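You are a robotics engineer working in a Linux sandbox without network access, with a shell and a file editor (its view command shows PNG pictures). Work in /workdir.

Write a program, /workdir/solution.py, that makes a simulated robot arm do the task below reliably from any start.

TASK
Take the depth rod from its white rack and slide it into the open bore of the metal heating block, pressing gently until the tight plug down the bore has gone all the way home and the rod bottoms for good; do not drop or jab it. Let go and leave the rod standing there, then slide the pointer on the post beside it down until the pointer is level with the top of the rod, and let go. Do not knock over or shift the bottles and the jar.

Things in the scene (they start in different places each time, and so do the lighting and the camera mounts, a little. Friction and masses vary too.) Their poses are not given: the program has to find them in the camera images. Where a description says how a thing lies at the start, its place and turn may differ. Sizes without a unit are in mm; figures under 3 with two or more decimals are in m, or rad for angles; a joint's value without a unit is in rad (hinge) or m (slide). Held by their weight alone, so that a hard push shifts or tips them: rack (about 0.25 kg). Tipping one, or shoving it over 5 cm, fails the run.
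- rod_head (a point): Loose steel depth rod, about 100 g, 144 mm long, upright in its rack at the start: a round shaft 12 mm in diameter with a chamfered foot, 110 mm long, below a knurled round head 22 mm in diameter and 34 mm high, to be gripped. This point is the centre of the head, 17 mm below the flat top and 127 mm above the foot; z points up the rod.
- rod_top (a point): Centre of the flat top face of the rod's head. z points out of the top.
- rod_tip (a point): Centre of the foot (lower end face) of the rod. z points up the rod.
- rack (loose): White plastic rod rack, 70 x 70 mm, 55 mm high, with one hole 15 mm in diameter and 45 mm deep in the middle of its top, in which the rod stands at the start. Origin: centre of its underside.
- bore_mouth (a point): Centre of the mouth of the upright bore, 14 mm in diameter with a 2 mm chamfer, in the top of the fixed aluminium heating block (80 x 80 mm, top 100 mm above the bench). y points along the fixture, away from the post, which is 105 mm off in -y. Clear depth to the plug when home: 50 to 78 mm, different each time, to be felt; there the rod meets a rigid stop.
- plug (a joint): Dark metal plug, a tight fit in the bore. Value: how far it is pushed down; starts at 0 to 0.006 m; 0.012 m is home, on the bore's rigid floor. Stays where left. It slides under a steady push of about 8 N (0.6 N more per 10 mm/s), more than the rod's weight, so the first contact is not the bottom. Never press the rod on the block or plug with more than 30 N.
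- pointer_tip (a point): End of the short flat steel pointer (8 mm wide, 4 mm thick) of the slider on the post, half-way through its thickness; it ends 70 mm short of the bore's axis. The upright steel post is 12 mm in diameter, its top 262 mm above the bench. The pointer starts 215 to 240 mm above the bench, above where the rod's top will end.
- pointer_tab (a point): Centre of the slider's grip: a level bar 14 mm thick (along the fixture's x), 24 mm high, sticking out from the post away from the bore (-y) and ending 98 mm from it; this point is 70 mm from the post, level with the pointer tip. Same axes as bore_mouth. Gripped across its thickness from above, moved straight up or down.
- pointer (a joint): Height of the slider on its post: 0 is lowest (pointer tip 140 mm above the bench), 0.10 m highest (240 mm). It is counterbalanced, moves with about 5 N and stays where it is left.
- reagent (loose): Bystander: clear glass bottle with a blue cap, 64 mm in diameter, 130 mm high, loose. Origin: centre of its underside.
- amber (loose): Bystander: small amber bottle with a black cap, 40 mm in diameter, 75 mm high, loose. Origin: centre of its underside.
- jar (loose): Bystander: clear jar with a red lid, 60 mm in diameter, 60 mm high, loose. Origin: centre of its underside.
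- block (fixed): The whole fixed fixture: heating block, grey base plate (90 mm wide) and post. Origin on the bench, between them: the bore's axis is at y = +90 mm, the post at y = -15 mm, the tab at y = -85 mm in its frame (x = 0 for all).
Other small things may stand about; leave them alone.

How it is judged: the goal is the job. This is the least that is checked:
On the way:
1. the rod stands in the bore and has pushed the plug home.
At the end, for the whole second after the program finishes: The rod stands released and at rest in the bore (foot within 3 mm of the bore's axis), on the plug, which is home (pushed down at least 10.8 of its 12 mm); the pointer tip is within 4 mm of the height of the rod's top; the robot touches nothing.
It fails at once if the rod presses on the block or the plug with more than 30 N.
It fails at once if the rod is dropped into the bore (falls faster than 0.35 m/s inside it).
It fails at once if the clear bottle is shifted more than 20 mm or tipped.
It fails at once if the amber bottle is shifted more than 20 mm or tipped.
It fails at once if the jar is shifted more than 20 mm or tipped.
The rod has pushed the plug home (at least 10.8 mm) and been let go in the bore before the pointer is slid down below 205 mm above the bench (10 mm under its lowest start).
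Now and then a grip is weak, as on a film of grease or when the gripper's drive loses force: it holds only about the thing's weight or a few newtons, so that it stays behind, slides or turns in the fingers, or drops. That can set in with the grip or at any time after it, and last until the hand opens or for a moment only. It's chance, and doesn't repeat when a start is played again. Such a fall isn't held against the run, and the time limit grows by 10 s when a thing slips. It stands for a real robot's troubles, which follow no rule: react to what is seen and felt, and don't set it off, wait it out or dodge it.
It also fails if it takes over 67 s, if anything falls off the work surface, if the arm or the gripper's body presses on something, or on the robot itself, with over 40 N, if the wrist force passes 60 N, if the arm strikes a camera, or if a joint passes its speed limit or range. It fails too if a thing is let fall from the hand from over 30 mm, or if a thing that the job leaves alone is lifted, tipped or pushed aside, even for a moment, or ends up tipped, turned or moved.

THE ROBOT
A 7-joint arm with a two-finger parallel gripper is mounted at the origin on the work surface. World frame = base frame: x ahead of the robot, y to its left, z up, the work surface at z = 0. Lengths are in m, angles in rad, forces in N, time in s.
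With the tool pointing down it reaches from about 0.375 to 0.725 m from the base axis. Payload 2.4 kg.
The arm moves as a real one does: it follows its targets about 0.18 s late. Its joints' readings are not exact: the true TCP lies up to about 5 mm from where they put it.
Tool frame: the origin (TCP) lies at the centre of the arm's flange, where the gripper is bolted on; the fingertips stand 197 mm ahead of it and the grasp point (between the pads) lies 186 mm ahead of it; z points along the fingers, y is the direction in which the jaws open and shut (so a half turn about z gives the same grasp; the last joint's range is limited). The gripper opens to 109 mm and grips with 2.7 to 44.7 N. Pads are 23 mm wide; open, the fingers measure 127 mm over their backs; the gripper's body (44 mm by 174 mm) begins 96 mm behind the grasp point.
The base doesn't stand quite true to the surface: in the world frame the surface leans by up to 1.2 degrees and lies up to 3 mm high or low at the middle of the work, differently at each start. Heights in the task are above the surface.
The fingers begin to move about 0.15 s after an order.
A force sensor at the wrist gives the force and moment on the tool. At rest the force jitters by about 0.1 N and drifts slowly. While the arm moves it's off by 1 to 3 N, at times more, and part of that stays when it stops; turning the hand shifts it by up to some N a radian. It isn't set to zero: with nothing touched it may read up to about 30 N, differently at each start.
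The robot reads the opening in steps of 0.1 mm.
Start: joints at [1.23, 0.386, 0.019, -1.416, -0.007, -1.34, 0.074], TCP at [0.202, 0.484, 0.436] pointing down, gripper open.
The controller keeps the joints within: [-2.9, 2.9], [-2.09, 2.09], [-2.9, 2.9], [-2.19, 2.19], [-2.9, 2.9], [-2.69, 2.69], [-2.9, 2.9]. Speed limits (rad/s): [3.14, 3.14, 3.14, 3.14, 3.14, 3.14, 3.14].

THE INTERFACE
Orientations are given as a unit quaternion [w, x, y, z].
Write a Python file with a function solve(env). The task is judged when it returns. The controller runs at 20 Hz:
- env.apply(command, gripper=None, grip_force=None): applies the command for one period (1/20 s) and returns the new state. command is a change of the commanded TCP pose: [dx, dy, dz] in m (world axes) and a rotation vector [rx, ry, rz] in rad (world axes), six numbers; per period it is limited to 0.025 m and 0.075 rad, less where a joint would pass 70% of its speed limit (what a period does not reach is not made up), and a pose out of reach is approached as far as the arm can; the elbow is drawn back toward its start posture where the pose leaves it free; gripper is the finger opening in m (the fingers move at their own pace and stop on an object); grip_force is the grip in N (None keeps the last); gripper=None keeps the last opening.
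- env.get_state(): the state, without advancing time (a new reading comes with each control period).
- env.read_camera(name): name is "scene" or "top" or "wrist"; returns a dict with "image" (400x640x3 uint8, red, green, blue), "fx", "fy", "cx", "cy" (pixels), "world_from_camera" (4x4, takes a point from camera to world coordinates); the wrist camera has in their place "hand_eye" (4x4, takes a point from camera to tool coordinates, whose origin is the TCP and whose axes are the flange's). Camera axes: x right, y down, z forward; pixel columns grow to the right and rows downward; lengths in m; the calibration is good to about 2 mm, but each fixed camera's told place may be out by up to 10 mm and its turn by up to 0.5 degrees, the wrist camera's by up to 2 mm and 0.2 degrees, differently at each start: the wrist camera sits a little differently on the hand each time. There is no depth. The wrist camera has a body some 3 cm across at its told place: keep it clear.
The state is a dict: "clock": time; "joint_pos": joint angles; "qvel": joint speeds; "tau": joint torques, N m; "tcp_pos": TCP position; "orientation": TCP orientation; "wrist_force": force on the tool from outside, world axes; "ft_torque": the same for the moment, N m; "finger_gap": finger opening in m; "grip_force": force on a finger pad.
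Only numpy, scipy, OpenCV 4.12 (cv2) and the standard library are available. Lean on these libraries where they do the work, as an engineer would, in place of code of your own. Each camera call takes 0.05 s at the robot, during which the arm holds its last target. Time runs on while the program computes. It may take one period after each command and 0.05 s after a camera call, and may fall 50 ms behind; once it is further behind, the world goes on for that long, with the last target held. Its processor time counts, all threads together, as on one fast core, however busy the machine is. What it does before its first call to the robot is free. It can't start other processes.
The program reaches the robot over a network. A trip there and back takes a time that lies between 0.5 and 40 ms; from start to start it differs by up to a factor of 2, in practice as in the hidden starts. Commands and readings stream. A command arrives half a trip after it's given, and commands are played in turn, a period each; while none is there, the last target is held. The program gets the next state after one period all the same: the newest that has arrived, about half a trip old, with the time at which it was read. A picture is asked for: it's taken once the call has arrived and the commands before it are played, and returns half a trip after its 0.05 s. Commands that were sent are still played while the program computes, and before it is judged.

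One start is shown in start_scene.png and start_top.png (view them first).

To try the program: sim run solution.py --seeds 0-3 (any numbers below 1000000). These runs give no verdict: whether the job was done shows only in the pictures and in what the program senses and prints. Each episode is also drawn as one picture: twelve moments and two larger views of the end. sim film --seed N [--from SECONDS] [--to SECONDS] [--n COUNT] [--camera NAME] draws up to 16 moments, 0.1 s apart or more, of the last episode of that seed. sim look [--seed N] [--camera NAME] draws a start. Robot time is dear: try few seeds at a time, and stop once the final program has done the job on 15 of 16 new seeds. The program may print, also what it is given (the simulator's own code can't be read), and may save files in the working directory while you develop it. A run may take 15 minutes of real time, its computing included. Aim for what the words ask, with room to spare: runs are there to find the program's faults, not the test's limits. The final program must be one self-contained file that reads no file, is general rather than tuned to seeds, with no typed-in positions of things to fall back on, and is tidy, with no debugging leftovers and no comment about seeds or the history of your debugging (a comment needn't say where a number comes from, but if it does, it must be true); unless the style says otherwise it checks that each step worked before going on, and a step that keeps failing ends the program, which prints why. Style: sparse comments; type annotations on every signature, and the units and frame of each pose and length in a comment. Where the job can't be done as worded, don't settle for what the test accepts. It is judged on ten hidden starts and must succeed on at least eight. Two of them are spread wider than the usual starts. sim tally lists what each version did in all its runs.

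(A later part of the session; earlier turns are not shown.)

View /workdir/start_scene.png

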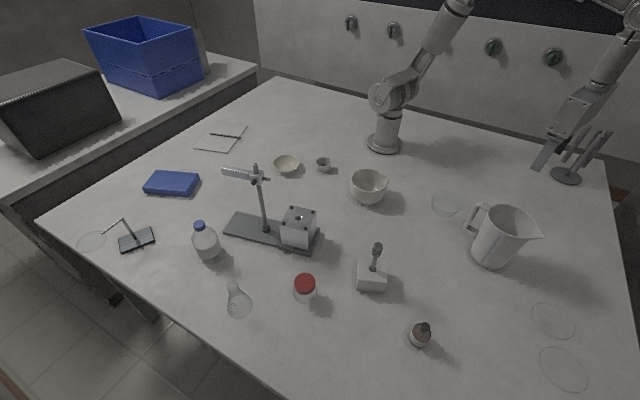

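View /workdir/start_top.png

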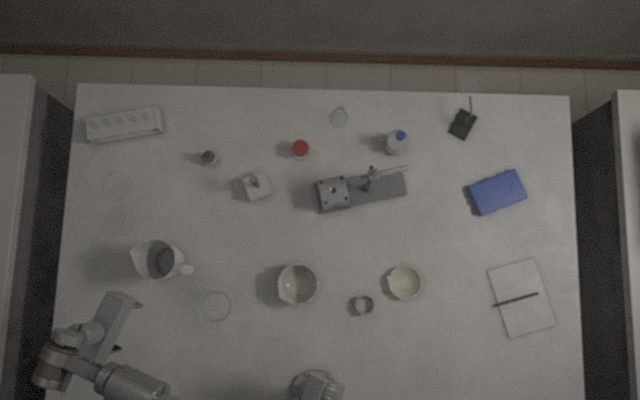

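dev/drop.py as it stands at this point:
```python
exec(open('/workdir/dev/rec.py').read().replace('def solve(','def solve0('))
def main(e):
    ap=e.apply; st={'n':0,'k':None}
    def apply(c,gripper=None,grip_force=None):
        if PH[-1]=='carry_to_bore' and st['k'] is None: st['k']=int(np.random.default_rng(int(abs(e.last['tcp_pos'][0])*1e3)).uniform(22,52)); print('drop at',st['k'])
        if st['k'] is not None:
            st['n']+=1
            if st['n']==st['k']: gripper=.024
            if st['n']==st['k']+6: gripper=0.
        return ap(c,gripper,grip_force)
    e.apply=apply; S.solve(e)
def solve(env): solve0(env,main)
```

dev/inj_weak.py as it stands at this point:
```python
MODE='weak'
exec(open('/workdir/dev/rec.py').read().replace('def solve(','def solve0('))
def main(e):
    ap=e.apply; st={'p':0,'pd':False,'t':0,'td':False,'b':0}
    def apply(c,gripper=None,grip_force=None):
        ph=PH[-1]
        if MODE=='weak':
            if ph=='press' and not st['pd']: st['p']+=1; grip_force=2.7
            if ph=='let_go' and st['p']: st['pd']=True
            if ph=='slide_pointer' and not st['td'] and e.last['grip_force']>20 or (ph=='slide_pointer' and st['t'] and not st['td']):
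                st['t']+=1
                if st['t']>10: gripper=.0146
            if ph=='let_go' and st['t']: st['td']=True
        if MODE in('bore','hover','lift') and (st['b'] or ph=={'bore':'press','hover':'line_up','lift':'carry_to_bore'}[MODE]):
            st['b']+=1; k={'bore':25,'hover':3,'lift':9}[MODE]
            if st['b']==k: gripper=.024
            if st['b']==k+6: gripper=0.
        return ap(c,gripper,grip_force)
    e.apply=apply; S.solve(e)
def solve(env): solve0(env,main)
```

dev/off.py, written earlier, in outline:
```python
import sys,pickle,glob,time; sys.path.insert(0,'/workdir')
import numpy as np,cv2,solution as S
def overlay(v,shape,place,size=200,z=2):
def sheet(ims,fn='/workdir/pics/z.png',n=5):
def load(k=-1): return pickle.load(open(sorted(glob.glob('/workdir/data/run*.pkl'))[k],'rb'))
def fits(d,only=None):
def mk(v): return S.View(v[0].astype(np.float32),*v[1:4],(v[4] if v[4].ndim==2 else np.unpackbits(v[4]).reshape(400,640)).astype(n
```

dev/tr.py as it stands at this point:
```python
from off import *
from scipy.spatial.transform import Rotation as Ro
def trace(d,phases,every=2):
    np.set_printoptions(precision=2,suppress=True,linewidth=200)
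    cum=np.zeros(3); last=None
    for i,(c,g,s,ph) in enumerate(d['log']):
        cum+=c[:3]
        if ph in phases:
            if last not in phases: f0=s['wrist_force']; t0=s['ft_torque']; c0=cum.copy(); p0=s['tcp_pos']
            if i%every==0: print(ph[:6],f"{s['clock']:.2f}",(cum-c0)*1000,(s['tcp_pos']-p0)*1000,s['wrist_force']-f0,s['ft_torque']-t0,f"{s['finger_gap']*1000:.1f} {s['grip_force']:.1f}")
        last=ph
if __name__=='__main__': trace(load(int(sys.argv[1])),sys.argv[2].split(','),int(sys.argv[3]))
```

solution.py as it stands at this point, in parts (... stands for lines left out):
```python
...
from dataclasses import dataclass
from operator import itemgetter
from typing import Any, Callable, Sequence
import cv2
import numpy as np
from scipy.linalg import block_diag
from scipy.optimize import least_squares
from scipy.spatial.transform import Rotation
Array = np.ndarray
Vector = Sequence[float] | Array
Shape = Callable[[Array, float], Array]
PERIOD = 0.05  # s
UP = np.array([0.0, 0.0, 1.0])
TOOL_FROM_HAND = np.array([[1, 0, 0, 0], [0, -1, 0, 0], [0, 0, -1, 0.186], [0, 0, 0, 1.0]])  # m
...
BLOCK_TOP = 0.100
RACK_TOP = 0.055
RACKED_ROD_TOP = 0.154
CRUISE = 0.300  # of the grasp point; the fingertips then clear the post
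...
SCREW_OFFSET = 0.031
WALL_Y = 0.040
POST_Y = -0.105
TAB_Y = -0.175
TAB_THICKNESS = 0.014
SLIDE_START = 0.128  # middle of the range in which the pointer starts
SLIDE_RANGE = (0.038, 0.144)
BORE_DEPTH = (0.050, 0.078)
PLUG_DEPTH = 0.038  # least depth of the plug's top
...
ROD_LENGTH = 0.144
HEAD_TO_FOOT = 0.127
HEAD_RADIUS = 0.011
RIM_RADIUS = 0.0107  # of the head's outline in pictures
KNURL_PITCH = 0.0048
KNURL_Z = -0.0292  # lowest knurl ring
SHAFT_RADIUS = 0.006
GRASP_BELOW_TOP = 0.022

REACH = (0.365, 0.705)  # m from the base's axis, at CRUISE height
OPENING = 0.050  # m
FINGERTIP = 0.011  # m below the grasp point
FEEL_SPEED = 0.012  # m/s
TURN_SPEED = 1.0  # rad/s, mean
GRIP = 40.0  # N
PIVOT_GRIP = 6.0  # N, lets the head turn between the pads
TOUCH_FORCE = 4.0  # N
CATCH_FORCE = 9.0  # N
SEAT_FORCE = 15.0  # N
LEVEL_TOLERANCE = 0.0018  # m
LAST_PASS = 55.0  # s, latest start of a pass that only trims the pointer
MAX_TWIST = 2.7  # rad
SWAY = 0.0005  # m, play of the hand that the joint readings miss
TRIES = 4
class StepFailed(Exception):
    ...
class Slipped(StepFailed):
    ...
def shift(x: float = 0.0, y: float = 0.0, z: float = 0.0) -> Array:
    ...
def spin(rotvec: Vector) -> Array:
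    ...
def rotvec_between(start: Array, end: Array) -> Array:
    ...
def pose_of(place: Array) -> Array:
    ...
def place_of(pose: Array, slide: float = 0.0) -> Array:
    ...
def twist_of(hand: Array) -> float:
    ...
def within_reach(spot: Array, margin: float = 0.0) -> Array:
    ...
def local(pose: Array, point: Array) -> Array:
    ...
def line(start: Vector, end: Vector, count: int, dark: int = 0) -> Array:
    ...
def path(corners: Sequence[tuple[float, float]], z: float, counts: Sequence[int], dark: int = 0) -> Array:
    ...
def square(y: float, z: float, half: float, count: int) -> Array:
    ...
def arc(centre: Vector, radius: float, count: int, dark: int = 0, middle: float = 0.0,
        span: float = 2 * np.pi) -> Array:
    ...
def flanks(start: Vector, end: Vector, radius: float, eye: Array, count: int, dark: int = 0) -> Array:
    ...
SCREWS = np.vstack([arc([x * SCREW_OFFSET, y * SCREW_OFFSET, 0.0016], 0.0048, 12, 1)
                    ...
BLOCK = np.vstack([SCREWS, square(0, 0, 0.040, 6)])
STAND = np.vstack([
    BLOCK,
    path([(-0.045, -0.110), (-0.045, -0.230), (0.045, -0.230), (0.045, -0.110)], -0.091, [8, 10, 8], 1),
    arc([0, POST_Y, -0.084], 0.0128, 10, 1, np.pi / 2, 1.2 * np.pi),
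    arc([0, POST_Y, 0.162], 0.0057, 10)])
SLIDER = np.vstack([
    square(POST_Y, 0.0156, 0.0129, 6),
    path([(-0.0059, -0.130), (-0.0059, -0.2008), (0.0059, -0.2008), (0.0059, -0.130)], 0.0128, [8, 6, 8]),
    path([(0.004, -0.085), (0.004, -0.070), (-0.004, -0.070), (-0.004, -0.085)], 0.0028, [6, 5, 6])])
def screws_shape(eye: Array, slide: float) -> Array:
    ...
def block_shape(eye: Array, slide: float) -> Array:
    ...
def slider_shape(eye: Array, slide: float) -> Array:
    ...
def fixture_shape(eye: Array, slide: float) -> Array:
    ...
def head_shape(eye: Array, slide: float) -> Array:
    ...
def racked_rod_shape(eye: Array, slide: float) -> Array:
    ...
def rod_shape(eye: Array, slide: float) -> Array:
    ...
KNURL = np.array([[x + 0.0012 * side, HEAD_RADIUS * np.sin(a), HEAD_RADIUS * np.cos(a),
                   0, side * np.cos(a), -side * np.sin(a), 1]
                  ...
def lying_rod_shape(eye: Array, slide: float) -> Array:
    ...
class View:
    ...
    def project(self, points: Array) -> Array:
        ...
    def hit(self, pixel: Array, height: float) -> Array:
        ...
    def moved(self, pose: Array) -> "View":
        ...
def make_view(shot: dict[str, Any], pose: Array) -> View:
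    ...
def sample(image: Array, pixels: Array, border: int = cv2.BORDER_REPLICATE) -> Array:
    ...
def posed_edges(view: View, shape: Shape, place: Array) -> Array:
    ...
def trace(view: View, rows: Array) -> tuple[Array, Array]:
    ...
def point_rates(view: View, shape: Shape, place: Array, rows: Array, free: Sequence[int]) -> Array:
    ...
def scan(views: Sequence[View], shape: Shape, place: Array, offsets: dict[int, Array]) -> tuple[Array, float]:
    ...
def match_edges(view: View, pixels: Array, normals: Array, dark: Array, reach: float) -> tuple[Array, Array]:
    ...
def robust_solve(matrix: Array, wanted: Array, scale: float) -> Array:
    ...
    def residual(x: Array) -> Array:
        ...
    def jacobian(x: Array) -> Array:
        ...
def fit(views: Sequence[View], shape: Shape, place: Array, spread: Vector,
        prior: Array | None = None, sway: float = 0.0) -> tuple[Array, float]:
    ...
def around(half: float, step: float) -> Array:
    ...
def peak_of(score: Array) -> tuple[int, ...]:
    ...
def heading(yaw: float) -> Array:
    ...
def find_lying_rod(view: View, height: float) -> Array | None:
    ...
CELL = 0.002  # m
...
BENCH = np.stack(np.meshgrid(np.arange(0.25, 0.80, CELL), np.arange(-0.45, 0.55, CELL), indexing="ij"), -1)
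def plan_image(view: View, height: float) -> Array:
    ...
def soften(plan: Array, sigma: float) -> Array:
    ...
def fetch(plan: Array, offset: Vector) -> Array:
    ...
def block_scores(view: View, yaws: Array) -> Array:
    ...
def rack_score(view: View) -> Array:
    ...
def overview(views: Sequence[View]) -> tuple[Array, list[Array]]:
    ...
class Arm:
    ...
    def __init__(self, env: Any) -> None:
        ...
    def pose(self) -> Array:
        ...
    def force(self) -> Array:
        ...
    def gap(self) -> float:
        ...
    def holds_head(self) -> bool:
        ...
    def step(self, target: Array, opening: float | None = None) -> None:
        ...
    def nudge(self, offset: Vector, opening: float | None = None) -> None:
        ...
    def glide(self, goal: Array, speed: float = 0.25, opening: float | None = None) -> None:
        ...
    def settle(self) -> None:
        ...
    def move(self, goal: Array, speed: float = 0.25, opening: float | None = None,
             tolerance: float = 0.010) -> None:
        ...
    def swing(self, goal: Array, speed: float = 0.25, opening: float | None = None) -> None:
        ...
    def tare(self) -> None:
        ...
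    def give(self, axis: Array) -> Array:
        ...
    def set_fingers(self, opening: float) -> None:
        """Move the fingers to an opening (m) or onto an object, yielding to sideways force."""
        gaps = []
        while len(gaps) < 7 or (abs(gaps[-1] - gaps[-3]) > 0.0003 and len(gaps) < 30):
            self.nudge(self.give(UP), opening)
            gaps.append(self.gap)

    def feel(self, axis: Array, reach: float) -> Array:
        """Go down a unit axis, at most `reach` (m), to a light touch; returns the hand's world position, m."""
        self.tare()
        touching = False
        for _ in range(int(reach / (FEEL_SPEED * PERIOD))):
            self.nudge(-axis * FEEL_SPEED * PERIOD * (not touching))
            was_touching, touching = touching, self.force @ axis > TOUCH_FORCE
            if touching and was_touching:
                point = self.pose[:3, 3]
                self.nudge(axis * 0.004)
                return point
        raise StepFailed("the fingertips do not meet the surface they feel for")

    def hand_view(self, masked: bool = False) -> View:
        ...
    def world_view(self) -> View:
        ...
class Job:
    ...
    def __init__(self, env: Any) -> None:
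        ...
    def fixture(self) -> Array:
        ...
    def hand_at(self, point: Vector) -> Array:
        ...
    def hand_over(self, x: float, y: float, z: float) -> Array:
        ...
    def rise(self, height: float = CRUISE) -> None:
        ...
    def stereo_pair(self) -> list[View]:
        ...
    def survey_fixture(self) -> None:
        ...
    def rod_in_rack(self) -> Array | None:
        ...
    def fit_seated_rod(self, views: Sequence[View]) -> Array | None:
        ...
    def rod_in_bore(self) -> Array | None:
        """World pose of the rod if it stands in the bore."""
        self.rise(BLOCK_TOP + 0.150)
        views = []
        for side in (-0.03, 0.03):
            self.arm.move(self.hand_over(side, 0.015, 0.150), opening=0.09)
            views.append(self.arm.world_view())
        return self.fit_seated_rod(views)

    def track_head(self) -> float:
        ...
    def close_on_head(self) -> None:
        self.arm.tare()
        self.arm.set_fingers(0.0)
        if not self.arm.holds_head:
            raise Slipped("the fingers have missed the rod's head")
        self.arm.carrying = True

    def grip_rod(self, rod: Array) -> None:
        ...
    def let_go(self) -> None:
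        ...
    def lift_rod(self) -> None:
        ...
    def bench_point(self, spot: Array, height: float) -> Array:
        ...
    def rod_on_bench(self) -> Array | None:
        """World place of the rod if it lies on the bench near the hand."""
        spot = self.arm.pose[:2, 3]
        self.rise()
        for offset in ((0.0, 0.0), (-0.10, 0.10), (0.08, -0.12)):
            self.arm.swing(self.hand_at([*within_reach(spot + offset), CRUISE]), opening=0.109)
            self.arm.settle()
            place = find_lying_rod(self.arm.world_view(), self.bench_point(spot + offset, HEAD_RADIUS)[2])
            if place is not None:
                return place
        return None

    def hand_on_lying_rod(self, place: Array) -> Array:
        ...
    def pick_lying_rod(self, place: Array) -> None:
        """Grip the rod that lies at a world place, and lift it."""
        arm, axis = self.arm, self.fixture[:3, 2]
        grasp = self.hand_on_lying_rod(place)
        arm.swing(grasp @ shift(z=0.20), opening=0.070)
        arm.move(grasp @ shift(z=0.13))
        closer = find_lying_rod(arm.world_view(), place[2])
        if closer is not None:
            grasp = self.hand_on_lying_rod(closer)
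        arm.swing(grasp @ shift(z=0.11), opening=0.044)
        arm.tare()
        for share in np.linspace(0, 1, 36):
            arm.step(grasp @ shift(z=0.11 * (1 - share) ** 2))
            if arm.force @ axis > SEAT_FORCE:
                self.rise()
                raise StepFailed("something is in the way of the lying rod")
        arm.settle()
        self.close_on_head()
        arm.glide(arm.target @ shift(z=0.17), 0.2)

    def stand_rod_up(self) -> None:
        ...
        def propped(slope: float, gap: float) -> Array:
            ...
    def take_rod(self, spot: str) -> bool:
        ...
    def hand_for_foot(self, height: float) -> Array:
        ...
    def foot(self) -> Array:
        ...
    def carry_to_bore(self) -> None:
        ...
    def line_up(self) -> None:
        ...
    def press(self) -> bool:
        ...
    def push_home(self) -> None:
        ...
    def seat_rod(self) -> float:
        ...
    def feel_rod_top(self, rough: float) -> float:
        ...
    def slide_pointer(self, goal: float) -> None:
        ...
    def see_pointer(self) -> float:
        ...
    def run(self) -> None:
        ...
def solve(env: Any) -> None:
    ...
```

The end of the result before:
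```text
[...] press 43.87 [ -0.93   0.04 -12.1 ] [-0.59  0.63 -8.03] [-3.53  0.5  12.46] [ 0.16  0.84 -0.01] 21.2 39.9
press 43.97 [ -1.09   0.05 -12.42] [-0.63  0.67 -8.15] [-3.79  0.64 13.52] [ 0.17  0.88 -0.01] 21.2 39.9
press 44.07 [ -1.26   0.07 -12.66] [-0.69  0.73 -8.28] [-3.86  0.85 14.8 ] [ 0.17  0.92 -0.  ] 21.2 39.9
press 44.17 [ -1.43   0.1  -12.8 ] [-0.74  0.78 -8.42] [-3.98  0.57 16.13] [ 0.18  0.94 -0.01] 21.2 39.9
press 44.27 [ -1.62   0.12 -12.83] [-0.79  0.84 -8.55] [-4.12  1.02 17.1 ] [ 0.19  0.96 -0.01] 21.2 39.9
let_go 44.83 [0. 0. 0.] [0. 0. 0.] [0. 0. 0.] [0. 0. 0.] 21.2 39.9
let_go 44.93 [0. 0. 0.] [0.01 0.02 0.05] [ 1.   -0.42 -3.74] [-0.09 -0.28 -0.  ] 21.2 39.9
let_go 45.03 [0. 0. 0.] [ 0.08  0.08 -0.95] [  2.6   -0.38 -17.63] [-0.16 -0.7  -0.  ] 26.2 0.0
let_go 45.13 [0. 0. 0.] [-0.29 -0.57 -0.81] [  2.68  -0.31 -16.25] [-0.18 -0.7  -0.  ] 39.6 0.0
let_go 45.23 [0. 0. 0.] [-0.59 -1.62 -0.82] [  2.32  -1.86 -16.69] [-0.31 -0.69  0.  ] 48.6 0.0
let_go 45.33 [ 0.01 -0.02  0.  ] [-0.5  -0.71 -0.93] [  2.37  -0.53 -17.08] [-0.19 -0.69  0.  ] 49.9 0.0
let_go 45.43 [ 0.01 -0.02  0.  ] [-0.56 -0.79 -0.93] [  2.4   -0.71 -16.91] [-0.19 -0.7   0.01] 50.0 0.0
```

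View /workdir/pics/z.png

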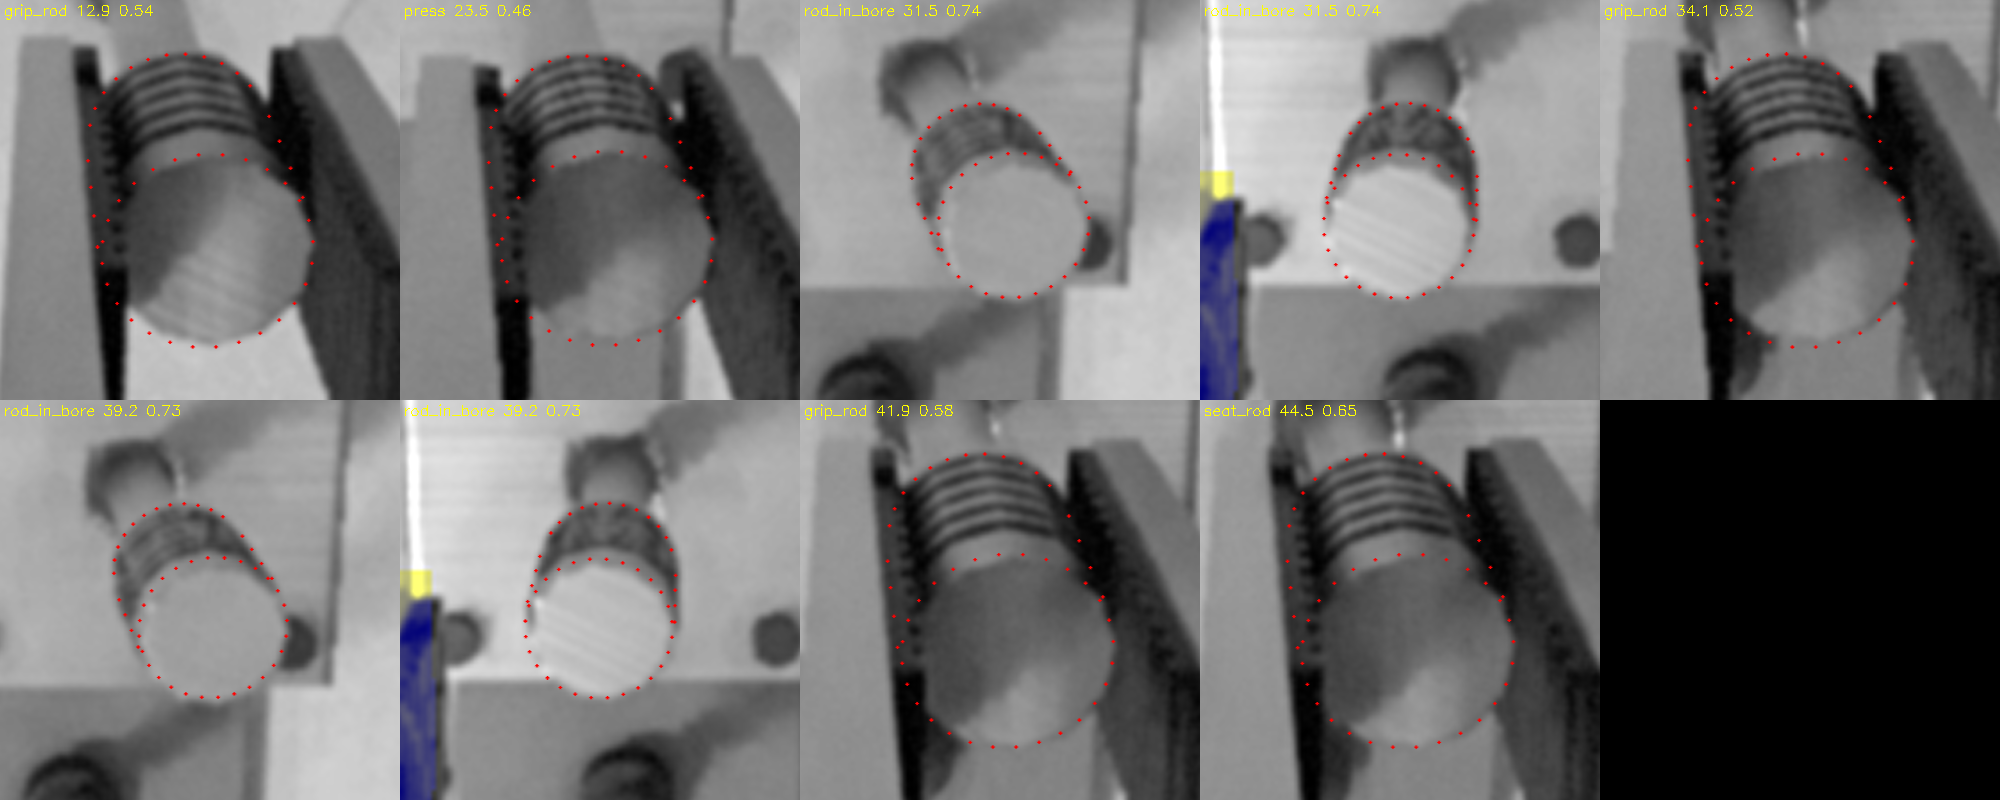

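```bash
cd /workdir; python3 - <<'E'
s=open('solution.py').read()
def R(a,b):
    global s
    assert s.count(a)==1,(s.count(a),a)
    s=s.replace(a,b)
R('''    def feel(self''','''    def clamp(self) -> None:
        """Close on what is between the fingers, taking hold anew if the pads report a weak grip."""
        self.tare()
        for _ in range(TRIES):
            self.set_fingers(0.0)
            if self.state["grip_force"] > GRIP / 2 or self.gap < 0.005:
                return
            print("the grip is weak; taking hold anew")
            self.set_fingers(self.gap + 0.015)
        raise StepFailed("the grip stays weak")

    def feel(self''')
R('''        self.arm.tare()
        self.arm.set_fingers(0.0)
''','''        self.arm.clamp()
''')
R('''        arm.tare()
        arm.set_fingers(0.0)
''','''        arm.clamp()
''')
R('''(-0.03, 0.03):
            self.arm.move(self.hand_over(side, 0.015, 0.150), opening=0.09)''','''(-0.045, 0.045):
            self.arm.move(self.hand_over(side, 0.015, 0.150), opening=FULL_OPENING)''')
R("opening=0.109","opening=FULL_OPENING")
R("OPENING = 0.050  # m\n","OPENING = 0.050  # m\nFULL_OPENING = 0.109  # m\n")
open('solution.py','w').write(s)
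E
sim run dev/drop.py --seeds 22-24 | grep -v -e match -e drawn;  sim run dev/inj_weak.py --seeds 25-25
```

```text
seed 22: ran (67.46 s, 1.43 s of it while the program computed)
  peaks (forces smoothed over 0.04 s; joint_speed as a share of its limit): {'wrist_N': 15.1, 'joint_speed': 0.49}
  printed:
    drop at 35
    the rod has left the fingers; taking it anew
    done: depth 67.5 mm, pointer +0.3 mm off level
    survey_fixture@0.0 seat_rod@6.1 take_rod@6.1 rod_in_rack@6.1 grip_rod@10.3 lift_rod@12.9 carry_to_bore@14.1 let_go@16.4 take_rod@17.2 rod_on_bench@17.2 pick_lying_rod@18.3 stand_rod_up@27.9 carry_to_bore@36.4 line_up@38.1 push_home@41.5 press@41.5 let_go@48.9 feel_rod_top@49.6 slide_pointer@55.0 let_go@61.4 see_pointer@62.1
    /workdir/data/run1799220132000.pkl
seed 23: stopped at 67.00 s: out of time (67.0 s, 1.35 s of it while the program computed)
  peaks (forces smoothed over 0.04 s; joint_speed as a share of its limit): {'wrist_N': 25.11, 'joint_speed': 0.69}
  printed:
    drop at 26
    the rod has left the fingers; taking it anew
    the rod catches 9 mm down the bore; lining it up anew
    survey_fixture@0.0 seat_rod@6.0 take_rod@6.0 rod_in_rack@6.0 grip_rod@9.3 lift_rod@11.8 carry_to_bore@13.0 let_go@14.8 take_rod@15.6 rod_on_bench@15.6 pick_lying_rod@16.6 stand_rod_up@26.6 carry_to_bore@35.5 line_up@37.0 push_home@40.2 press@40.2 line_up@43.6 press@48.1 let_go@55.1 feel_rod_top@55.8 slide_pointer@61.4
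    /workdir/data/run1799220128096.pkl
seed 24: ran (49.88 s, 1.57 s of it while the program computed)
  peaks (forces smoothed over 0.04 s; joint_speed as a share of its limit): {'wrist_N': 5.15, 'joint_speed': 0.52}
  printed:
    drop at 27
    the rod has left the fingers; taking it anew
    stopped: the rod meets no rigid stop in the bore
    survey_fixture@0.0 seat_rod@6.7 take_rod@6.7 rod_in_rack@6.7 grip_rod@10.1 lift_rod@12.7 carry_to_bore@13.8 let_go@15.7 take_rod@16.5 rod_on_bench@16.5 pick_lying_rod@17.6 stand_rod_up@27.9 carry_to_bore@37.1 line_up@38.8 push_home@41.9 press@41.9
    /workdir/data/run1799220106060.pkl
3 run
seed 25: ran (71.94 s, 1.22 s of it while the program computed)
  peaks (forces smoothed over 0.04 s; joint_speed as a share of its limit): {'wrist_N': 17.49, 'joint_speed': 0.45}
  printed:
    the rod slides up in the fingers; taking it anew
    the rod slides up in the fingers; taking it anew
    the tab slips in the fingers; taking it anew
    done: depth 61.6 mm, pointer -0.1 mm off level
    survey_fixture@0.0 seat_rod@6.7 take_rod@6.7 rod_in_rack@6.7 grip_rod@10.6 lift_rod@13.1 carry_to_bore@14.2 line_up@18.5 push_home@21.7 press@21.7 let_go@27.1 take_rod@27.7 rod_in_bore@27.7 grip_rod@31.1 push_home@33.6 press@33.6 let_go@34.9 take_rod@35.6 rod_in_bore@35.6 grip_rod@39.1 push_home@41.7 press@41.7 let_go@44.6 feel_rod_top@45.3 slide_pointer@51.1 let_go@56.6 see_pointer@57.3 slide_pointer@60.9 let_go@65.8 see_pointer@66.5
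    match bloc:0.88 fixt:0.66 rack:0.83 head:0.56 head:0.52 head:0.54 rod_:0.72 bloc:0.81 head:0.62 head:0.71 head:0.60 head:0.68 head:0.58 head:0.52 slid:0.52 fixt:0.67 head:0.68 slid:0.45 fixt:0.68 head:0.78
    /workdir/data/run1799220243013.pkl
seed 25 drawn, picture: /workdir/pics/film_47_25.png
1 run
```

```bash
cd /workdir/dev; python3 -c "
from off import *
import tr
d=ld(243013); d['log']=[l for l in d['log'] if 26<l[2]['clock']<28 or 32.5<l[2]['clock']<35]
for c,g,s,ph in d['log'][::2]: print(ph,round(s['clock'],2),g,s['finger_gap'],round(s['grip_force'],1),s['tcp_pos'][2].round(4),s['wrist_force'].round(1))
f=lambda sh,ph: ph in('rod_on_bench','pick_lying_rod','stand_rod_up','line_up','press','seat_rod') and sh!='block_shape'
sheet(fits(ld(106060),f)[:10]+fits(ld(128096),f)[:10],n=5)
tr.trace(ld(128096),['pick_lying_rod','stand_rod_up','press'],9)"
```

View /workdir/pics/z.png

```bash
cd /workdir; sim film --seed 24 --from 26 --to 48 --n 16 --camera wrist
```

```text
press 26.05 None 0.021875000000000002 2.7 0.3535 [ 1.  -9.8  6.1]
press 26.15 None 0.021875000000000002 2.7 0.353 [ 0.7 -9.7  6.4]
press 26.25 None 0.021875000000000002 2.7 0.3524 [ 0.7 -9.3  5.8]
press 26.35 None 0.021875000000000002 2.7 0.3518 [ 0.8 -9.3  6.1]
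press 26.52 None 0.021875000000000002 2.7 0.3508 [ 0.7 -9.6  6. ]
press 26.62 None 0.021875000000000002 2.7 0.3504 [ 0.4 -9.8  5.8]
press 26.73 None 0.021875000000000002 2.7 0.35 [ 0.6 -9.5  6. ]
press 26.82 None 0.021875000000000002 2.7 0.3494 [ 0.5 -9.6  6.3]
press 26.93 None 0.021875000000000002 2.7 0.3488 [ 0.6 -9.6  6. ]
let_go 27.1 0.05 0.021125 40.0 0.3479 [ 1.1 -9.8  7.3]
let_go 27.2 0.05 0.021125 40.0 0.3479 [ 1.  -9.4  7.9]
let_go 27.3 0.05 0.027 0.0 0.3467 [ 1.  -9.6  0.7]
let_go 27.4 0.05 0.0405 0.0 0.346 [ 0.3 -9.5  0.8]
let_go 27.5 0.05 0.04875 0.0 0.346 [ 0.5 -9.7  0.5]
let_go 27.6 0.05 0.049875 0.0 0.346 [ 0.5 -9.5  0.5]
let_go 27.7 0.05 0.05 0.0 0.346 [ 0.8 -9.6  0.6]
rod_in_bore 27.8 None 0.05 0.0 0.346 [ 0.6 -9.8  0.7]
rod_in_bore 27.9 None 0.05 0.0 0.346 [ 0.8 -9.5  0.7]
grip_rod 32.55 None 0.05 0.0 0.3562 [ 0.6 -9.6  0.9]
grip_rod 32.65 None 0.05 0.0 0.3549 [ 0.5 -9.6  0.9]
grip_rod 32.75 None 0.05 0.0 0.3545 [ 0.6 -9.8  1. ]
grip_rod 32.85 None 0.05 0.0 0.3543 [ 0.7 -9.8  1. ]
grip_rod 32.95 None 0.05 0.0 0.3543 [ 0.8 -9.6  1.2]
grip_rod 33.05 0.0 0.05 0.0 0.3542 [ 0.7 -9.8  0.8]
grip_rod 33.15 0.0 0.05 0.0 0.3542 [ 0.8 -9.7  1. ]
grip_rod 33.25 0.0 0.044 0.0 0.3542 [ 0.8 -9.8  0.9]
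grip_rod 33.35 0.0 0.0305 0.0 0.3542 [ 0.6 -9.5  1. ]
grip_rod 33.45 0.0 0.02125 40.0 0.3542 [ 0.5 -9.8  1.2]
grip_rod 33.55 0.0 0.02125 40.0 0.3542 [ 0.6 -9.7  1.1]
press 33.73 None 0.021625000000000002 14.9 0.3542 [ 0.8 -9.7  0.9]
press 33.83 None 0.021625000000000002 14.8 0.3542 [ 0.6 -9.7  0.7]
press 33.92 None 0.021625000000000002 14.8 0.3542 [ 0.6 -9.7  1.3]
press 34.02 None 0.021625000000000002 14.8 0.3537 [ 0.5 -9.6  2.5]
press 34.12 None 0.021625000000000002 14.8 0.3523 [-0.2 -9.2  2.3]
press 34.23 None 0.021500000000000002 14.8 0.3505 [ 0.4 -9.5  2.3]
press 34.41 None 0.021500000000000002 14.8 0.3474 [-0.  -9.8  2.2]
press 34.51 None 0.021500000000000002 14.8 0.3463 [ 0.4 -9.9  2.3]
press 34.61 None 0.021375 14.8 0.3449 [ 0.6 -9.6  2. ]
press 34.71 None 0.021375 14.8 0.3432 [ 0.3 -9.6  2.4]
press 34.81 None 0.02125 14.8 0.3415 [ 0.3 -9.6  2.3]
let_go 34.99 0.05 0.021125 14.8 0.3383 [  0.4 -10.3   2.1]
rod_on_bench lying_rod_shape 17.6 [ 0.5376  0.0695  0.0098  0.      0.     -1.9496  0.    ] 0.75
pick_lying_rod lying_rod_shape 22.8 [0.5367 0.0579 0.0098 0.     0.     4.2612 0.    ] 0.76
stand_rod_up head_shape 37.1 [0.0002 0.0023 0.0053 0.     0.     0.     0.    ] 0.42
line_up head_shape 38.8 [0.0002 0.0023 0.0034 0.     0.     0.     0.    ] 0.46
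line_up rod_shape 41.3 [-0.0001  0.0028  0.0036  0.0165  0.0482  0.      0.    ] 0.28
rod_on_bench lying_rod_shape 16.6 [ 0.5414  0.1373  0.01    0.      0.     -1.9684  0.    ] 0.68
pick_lying_rod lying_rod_shape 21.6 [0.5363 0.1337 0.01   0.     0.     4.3313 0.    ] 0.68
stand_rod_up head_shape 35.5 [ 0.0035 -0.0019  0.0022  0.      0.      0.      0.    ] 0.65
line_up head_shape 37.1 [ 0.0035 -0.002   0.0023  0.      0.      0.      0.    ] 0.62
line_up rod_shape 39.5 [ 0.0036 -0.0021  0.0025  0.0333  0.0084  0.      0.    ] 0.61
line_up head_shape 43.6 [ 0.0036 -0.0022  0.0027  0.0333  0.0084  0.      0.    ] 0.79
line_up rod_shape 45.9 [ 0.0045 -0.0021  0.0027  0.0066  0.0688  0.      0.    ] 0.61
seat_rod head_shape 54.8 [ 0.0045 -0.0021  0.0026  0.0066  0.0688  0.      0.    ] 0.6
pick_l 17.47 [-2.83 -5.12 -6.21] [-0.01 -2.56 -0.82] [ 0.23 -1.47  0.23] [-0.01  0.02  0.06] 82.1 0.0
pick_l 17.92 [-10.75 -20.06 -23.57] [ -6.03 -13.85 -14.39] [ 1.02 -4.38 -0.39] [-0.01  0.03  0.45] 70.0 0.0
pick_l 18.37 [-18.35 -34.36 -39.38] [-14.35 -29.57 -32.25] [-2.51 -7.47 -0.18] [-0.02  0.05  0.78] 70.0 0.0
pick_l 18.82 [-20.69 -38.42 -43.84] [-19.24 -37.64 -41.4 ] [-3.5  -9.23  0.19] [-0.01  0.05  0.82] 70.0 0.0
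pick_l 19.27 [-27.57 -47.9  -54.96] [-23.3  -43.37 -48.57] [-4.92 -9.4   0.01] [0.01 0.05 0.81] 70.0 0.0
pick_l 19.72 [-38.19 -61.98 -72.36] [-32.98 -56.39 -64.11] [-10.35  -8.51  -0.1 ] [0.03 0.06 0.56] 70.0 0.0
pick_l 20.17 [-45.34 -71.51 -84.68] [-43.41 -69.08 -77.53] [-12.57  -5.55   0.3 ] [0.04 0.06 0.11] 70.0 0.0
pick_l 20.62 [ -46.08  -72.88 -108.73] [-46.15 -72.55 -89.12] [-12.63  -4.59   0.3 ] [ 0.06  0.04 -0.08] 70.0 0.0
pick_l 21.07 [ -45.92  -73.42 -156.14] [ -46.41  -73.43 -143.53] [-12.34  -4.41  -0.5 ] [ 0.06  0.03 -0.08] 70.0 0.0
pick_l 21.52 [ -45.92  -73.42 -156.14] [ -45.66  -73.37 -157.8 ] [-12.36  -4.49   0.09] [ 0.05  0.03 -0.08] 70.0 0.0
pick_l 22.36 [ -51.43  -76.88 -174.77] [ -49.41  -75.73 -167.72] [-11.69  -3.67   0.12] [ 0.05  0.03 -0.07] 46.2 0.0
pick_l 22.81 [ -51.33  -77.21 -203.95] [ -51.53  -77.24 -181.87] [-13.82  -4.6    0.57] [ 0.05  0.02 -0.09] 44.0 0.0
pick_l 23.26 [ -51.2   -77.69 -245.17] [ -51.25  -77.6  -228.69] [-12.89  -5.29   0.41] [ 0.06  0.03 -0.09] 44.0 0.0
pick_l 23.71 [ -51.11  -77.99 -271.83] [ -51.14  -77.99 -261.78] [-12.81  -4.71  -0.3 ] [ 0.05  0.03 -0.09] 44.0 0.0
pick_l 24.16 [ -51.07  -78.13 -283.96] [ -51.11  -78.2  -280.2 ] [-12.24  -4.68   0.04] [ 0.06  0.02 -0.08] 44.0 0.0
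pick_l 24.61 [ -51.07  -78.14 -284.76] [ -51.1   -78.26 -285.  ] [-12.88  -4.6   -0.46] [ 0.06  0.04 -0.09] 44.0 0.0
pick_l 25.06 [ -51.07  -78.14 -284.76] [ -51.18  -78.28 -286.3 ] [-12.58  -4.55  -0.  ] [ 0.06  0.03 -0.08] 44.0 0.0
pick_l 25.51 [ -51.08  -78.11 -281.61] [ -51.01  -78.18 -285.15] [-12.65  -4.27  -1.  ] [ 0.04  0.03 -0.08] 21.6 38.8
pick_l 25.96 [ -51.46  -77.3  -205.57] [ -51.83  -78.   -246.51] [-13.19  -4.09  -2.56] [ 0.02  0.06 -0.08] 21.6 38.8
pick_l 26.41 [ -51.87  -76.41 -121.81] [ -52.03  -76.92 -151.73] [-13.04  -4.11  -0.66] [ 0.02  0.05 -0.08] 21.6 38.8
stand_ 26.86 [ -50.99  -75.51 -114.78] [ -51.97  -76.31 -115.82] [-12.62  -4.62  -2.21] [ 0.02  0.06 -0.06] 21.6 38.8
stand_ 27.31 [ -46.68  -72.18 -114.82] [ -48.05  -73.62 -113.93] [-12.24  -5.83  -0.69] [0.01 0.06 0.26] 21.6 38.8
stand_ 27.76 [ -41.01  -68.71 -114.86] [ -42.53  -70.06 -113.96] [-8.23 -9.63 -0.23] [-0.02  0.04  0.69] 21.6 38.8
stand_ 28.21 [ -38.28  -67.19 -114.87] [ -39.22  -68.87 -113.51] [-4.06 -9.12 -1.47] [-0.03  0.02  0.83] 21.6 38.8
stand_ 28.66 [ -35.18  -64.79 -114.88] [ -37.4   -68.07 -113.62] [-3.54 -9.66 -1.68] [-0.01  0.03  0.83] 21.6 38.8
stand_ 29.11 [ -28.49  -58.73 -114.92] [ -31.83  -62.69 -113.75] [-0.71 -6.19 -1.23] [-0.02  0.02  0.7 ] 21.6 38.8
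stand_ 29.56 [ -23.39  -53.19 -114.96] [ -25.19  -56.24 -113.85] [ 0.08 -2.41 -1.55] [0.01 0.   0.31] 21.6 38.8
stand_ 30.01 [ -25.32  -62.56 -118.48] [ -22.27  -54.07 -113.95] [-0.08 -0.8  -0.79] [0.02 0.01 0.05] 21.6 38.8
stand_ 30.46 [ -54.03 -165.27 -182.77] [ -39.76 -117.   -148.8 ] [0.04 0.7  1.01] [-0.26  0.08 -0.04] 21.6 38.8
stand_ 30.91 [ -63.53 -199.58 -218.09] [ -60.39 -196.83 -213.44] [-0.68 -0.82  1.15] [-0.58  0.26 -0.06] 21.6 38.8
stand_ 31.36 [ -64.8  -203.86 -210.11] [ -65.34 -206.75 -218.35] [ 0.28 -0.57  2.  ] [-0.55  0.23 -0.08] 21.8 6.0
stand_ 31.81 [ -62.66 -195.59 -178.41] [ -64.02 -198.72 -193.62] [-0.14 -0.25  1.33] [-0.35  0.15 -0.05] 21.8 6.0
stand_ 32.26 [ -60.3  -186.68 -153.76] [ -61.98 -187.53 -165.87] [0.13 0.47 0.53] [-0.23  0.07 -0.05] 21.8 6.0
stand_ 32.71 [ -57.77 -177.38 -136.82] [ -59.98 -178.39 -145.66] [0.03 1.23 0.76] [-0.13  0.05 -0.04] 21.8 6.0
stand_ 33.16 [ -55.15 -167.93 -128.05] [ -57.93 -167.98 -130.99] [-0.07 -0.39 -1.2 ] [-0.    0.   -0.01] 21.8 6.0
stand_ 33.61 [ -53.68 -162.72 -126.8 ] [ -54.89 -158.37 -127.01] [ 0.42  2.42 -0.86] [ 0.27 -0.02  0.01] 21.8 6.0
stand_ 34.06 [ -51.92 -156.53 -126.86] [ -53.44 -161.36 -126.89] [-0.06  0.85 -1.51] [ 0.37 -0.01  0.02] 21.2 40.0
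stand_ 34.51 [ -49.6  -148.23 -121.75] [ -49.79 -150.3  -126.89] [ 0.33 -0.03 -1.38] [ 0.01 -0.    0.01] 21.2 40.0
stand_ 34.96 [ -49.8  -147.55  -62.77] [ -49.17 -148.1   -92.99] [ 0.15  0.44 -1.47] [-0.01 -0.01  0.02] 21.2 40.0
stand_ 35.41 [ -49.93 -147.08  -21.96] [ -49.5  -148.1   -32.99] [ 0.23 -0.05 -1.41] [-0.   -0.01  0.02] 21.2 40.0
press 40.38 [0. 0. 0.] [-0.07 -0.04  0.11] [ 0.02  0.11 -0.12] [ 0.    0.   -0.01] 21.2 40.0
press 40.83 [ 0.02 -0.06 -4.8 ] [-0.41 -0.18 -1.47] [-0.03  0.23 -0.02] [ 0.    0.01 -0.02] 21.2 40.0
press 41.36 [  0.03  -0.12 -10.2 ] [-0.19 -0.18 -7.35] [-0.23  0.    0.27] [ 0.01  0.01 -0.  ] 21.2 40.0
press 41.89 [  0.06  -0.22 -19.2 ] [ -0.06  -0.23 -13.72] [-0.37 -0.16  0.54] [ 0.    0.01 -0.01] 21.2 40.0
press 48.22 [0. 0. 0.] [0.01 0.1  0.02] [-0.22 -0.22  0.23] [-0.01  0.    0.01] 21.2 40.0
press 48.67 [ 0.01 -0.05 -4.2 ] [-0.39  0.37 -1.02] [ 0.13 -0.34 -0.12] [-0.    0.    0.01] 21.2 40.0
press 49.20 [ 0.03 -0.11 -9.6 ] [-0.62  0.35 -6.36] [-0.32 -0.13  0.2 ] [-0.01  0.    0.02] 21.2 40.0
press 49.73 [  0.06  -0.2  -17.7 ] [ -0.34   0.38 -12.63] [ 0.3  -0.04  0.2 ] [-0.01 -0.    0.  ] 21.2 40.0
press 50.27 [  0.1   -0.36 -31.2 ] [ -0.33  -0.03 -25.34] [-0.31 -0.04 -0.51] [-0.11 -0.04  0.  ] 21.2 40.0
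press 50.79 [  0.14  -0.49 -42.3 ] [ -0.29  -0.18 -38.59] [-0.04 -0.66 -0.28] [-0.16 -0.05  0.  ] 21.2 40.0
press 51.32 [  0.17  -0.58 -50.4 ] [ -0.27  -0.28 -47.11] [ 0.08 -0.96 -0.22] [-0.21 -0.06 -0.  ] 21.2 40.0
press 51.84 [  0.19  -0.67 -58.5 ] [ -0.17  -0.38 -55.56] [-0.2  -1.03  0.08] [-0.22 -0.06  0.02] 21.2 40.0
press 52.37 [  0.21  -0.75 -64.8 ] [ -0.17  -0.5  -61.5 ] [-1.03 -1.12  8.77] [-0.01  0.25  0.03] 21.2 40.0
press 52.82 [  0.22  -0.78 -67.5 ] [ -0.18  -0.59 -64.13] [-1.36 -0.74  8.78] [-0.01  0.26  0.02] 21.2 40.0
press 53.35 [  0.23  -0.81 -70.19] [ -0.18  -0.68 -66.83] [-1.02 -0.62  8.89] [-0.02  0.27  0.01] 21.2 40.0
press 53.88 [  0.23  -0.85 -72.89] [ -0.17  -0.77 -69.53] [-1.32 -0.88  8.72] [-0.    0.28  0.03] 21.2 40.0
press 54.42 [  0.12  -0.9  -74.74] [ -0.17  -0.81 -70.7 ] [-2.36 -0.59 14.86] [0.16 0.57 0.04] 21.2 40.1
```

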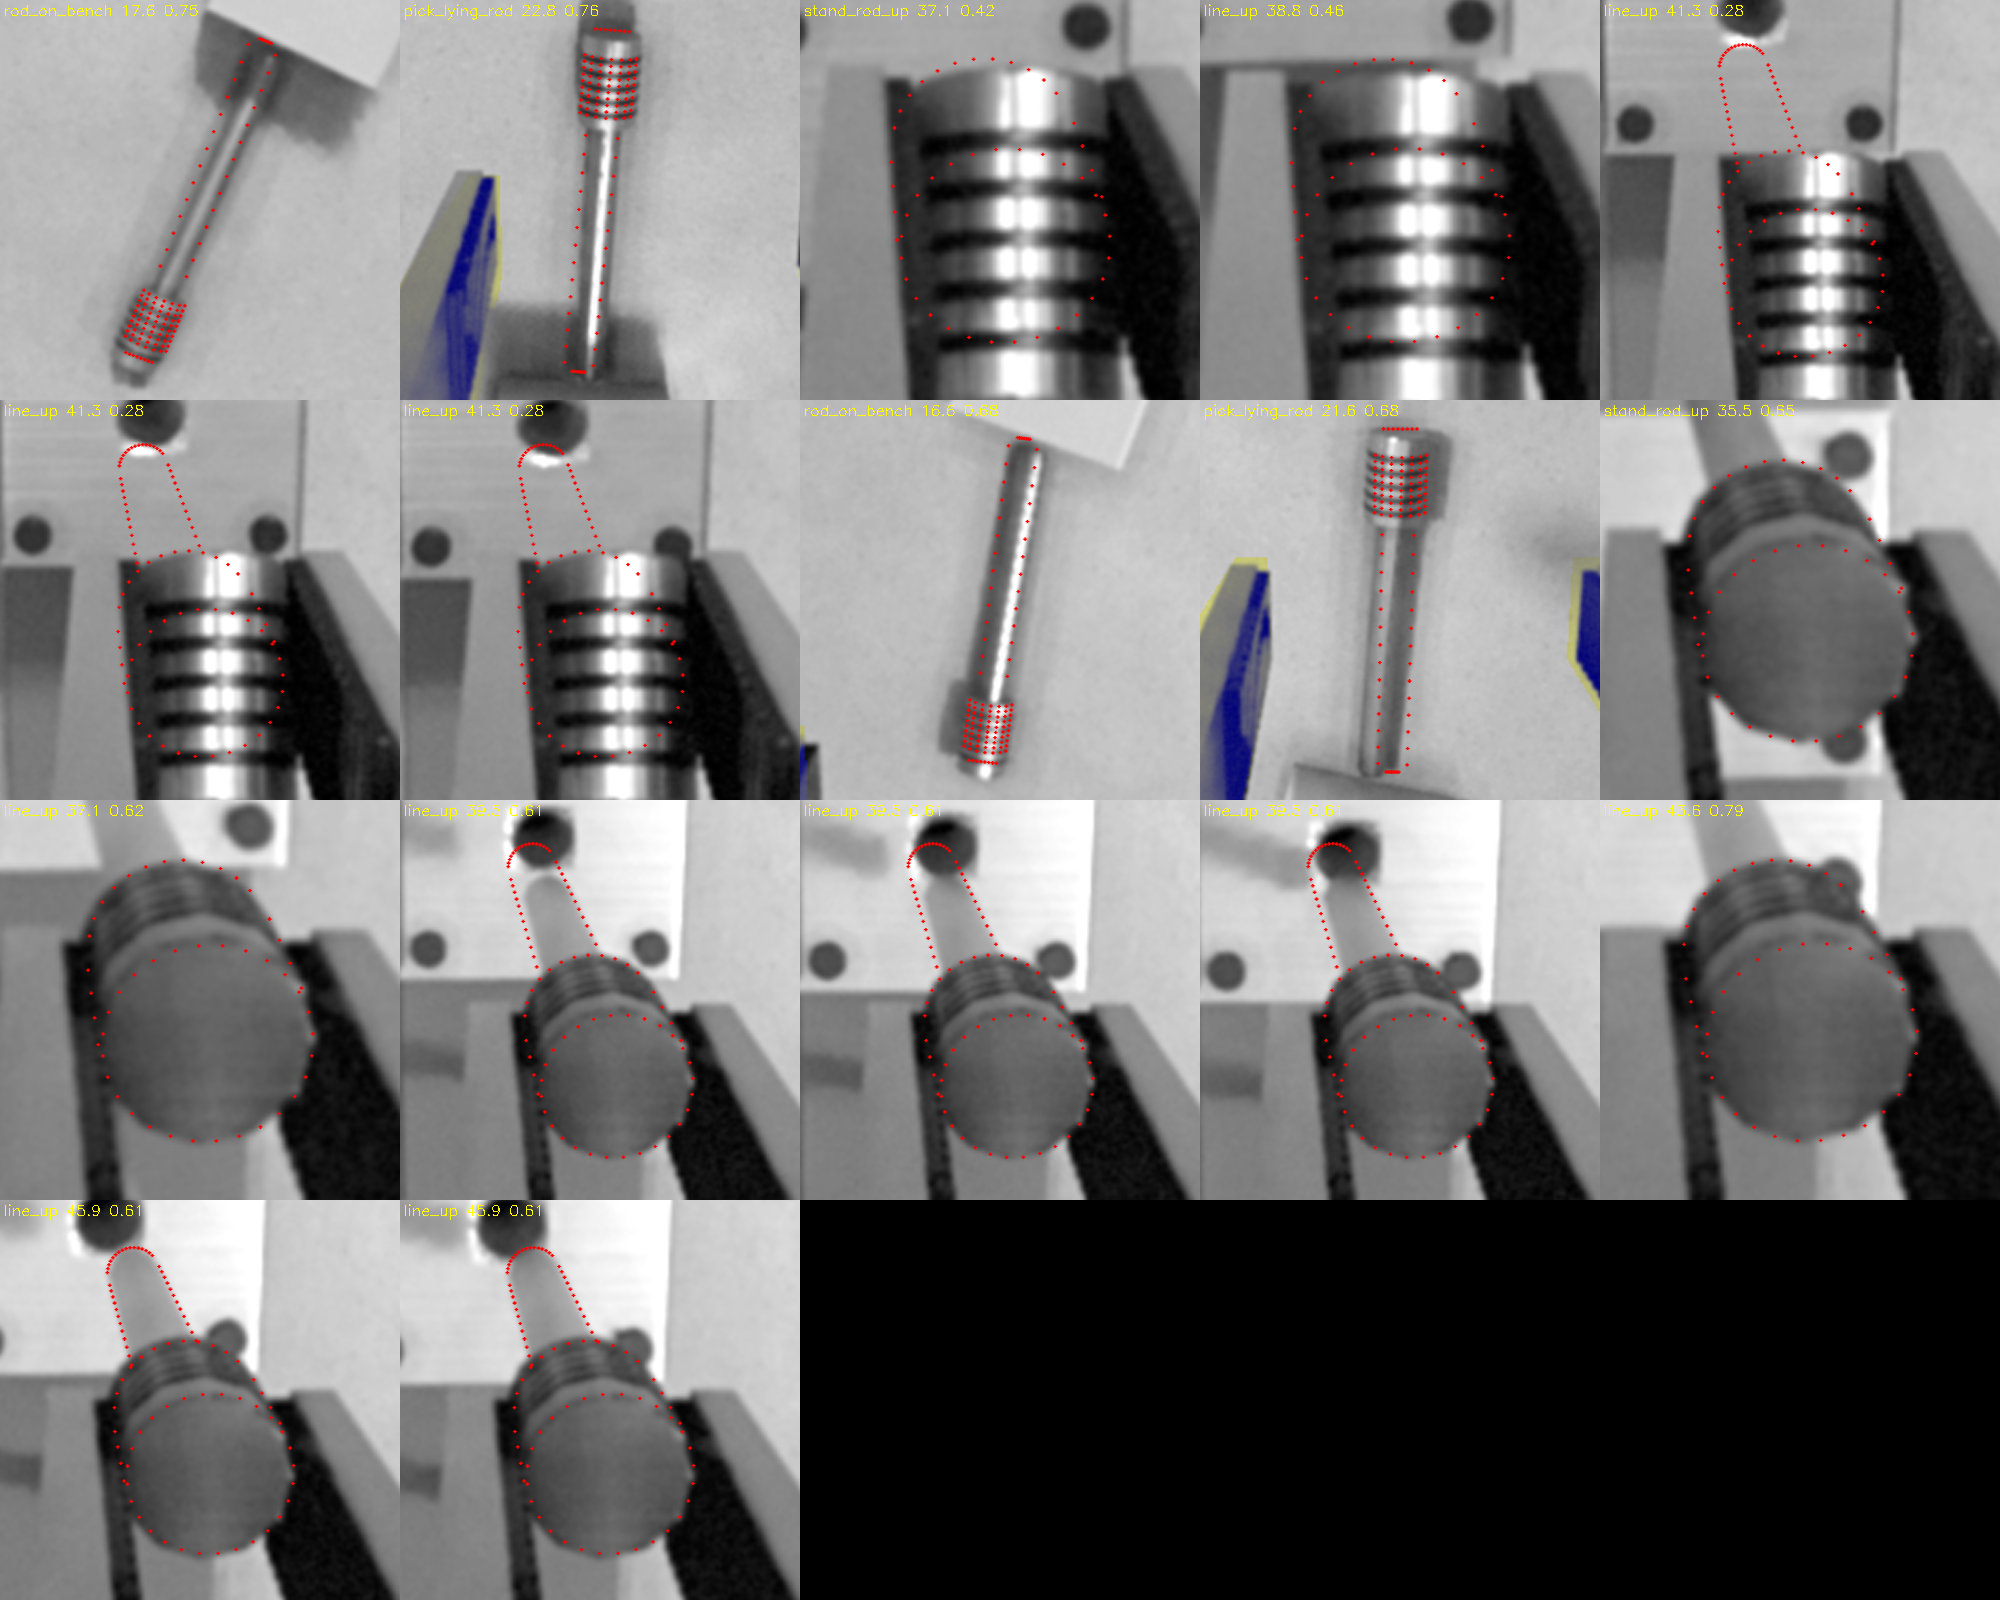

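```text
picture: /workdir/pics/part_2_24.png
```

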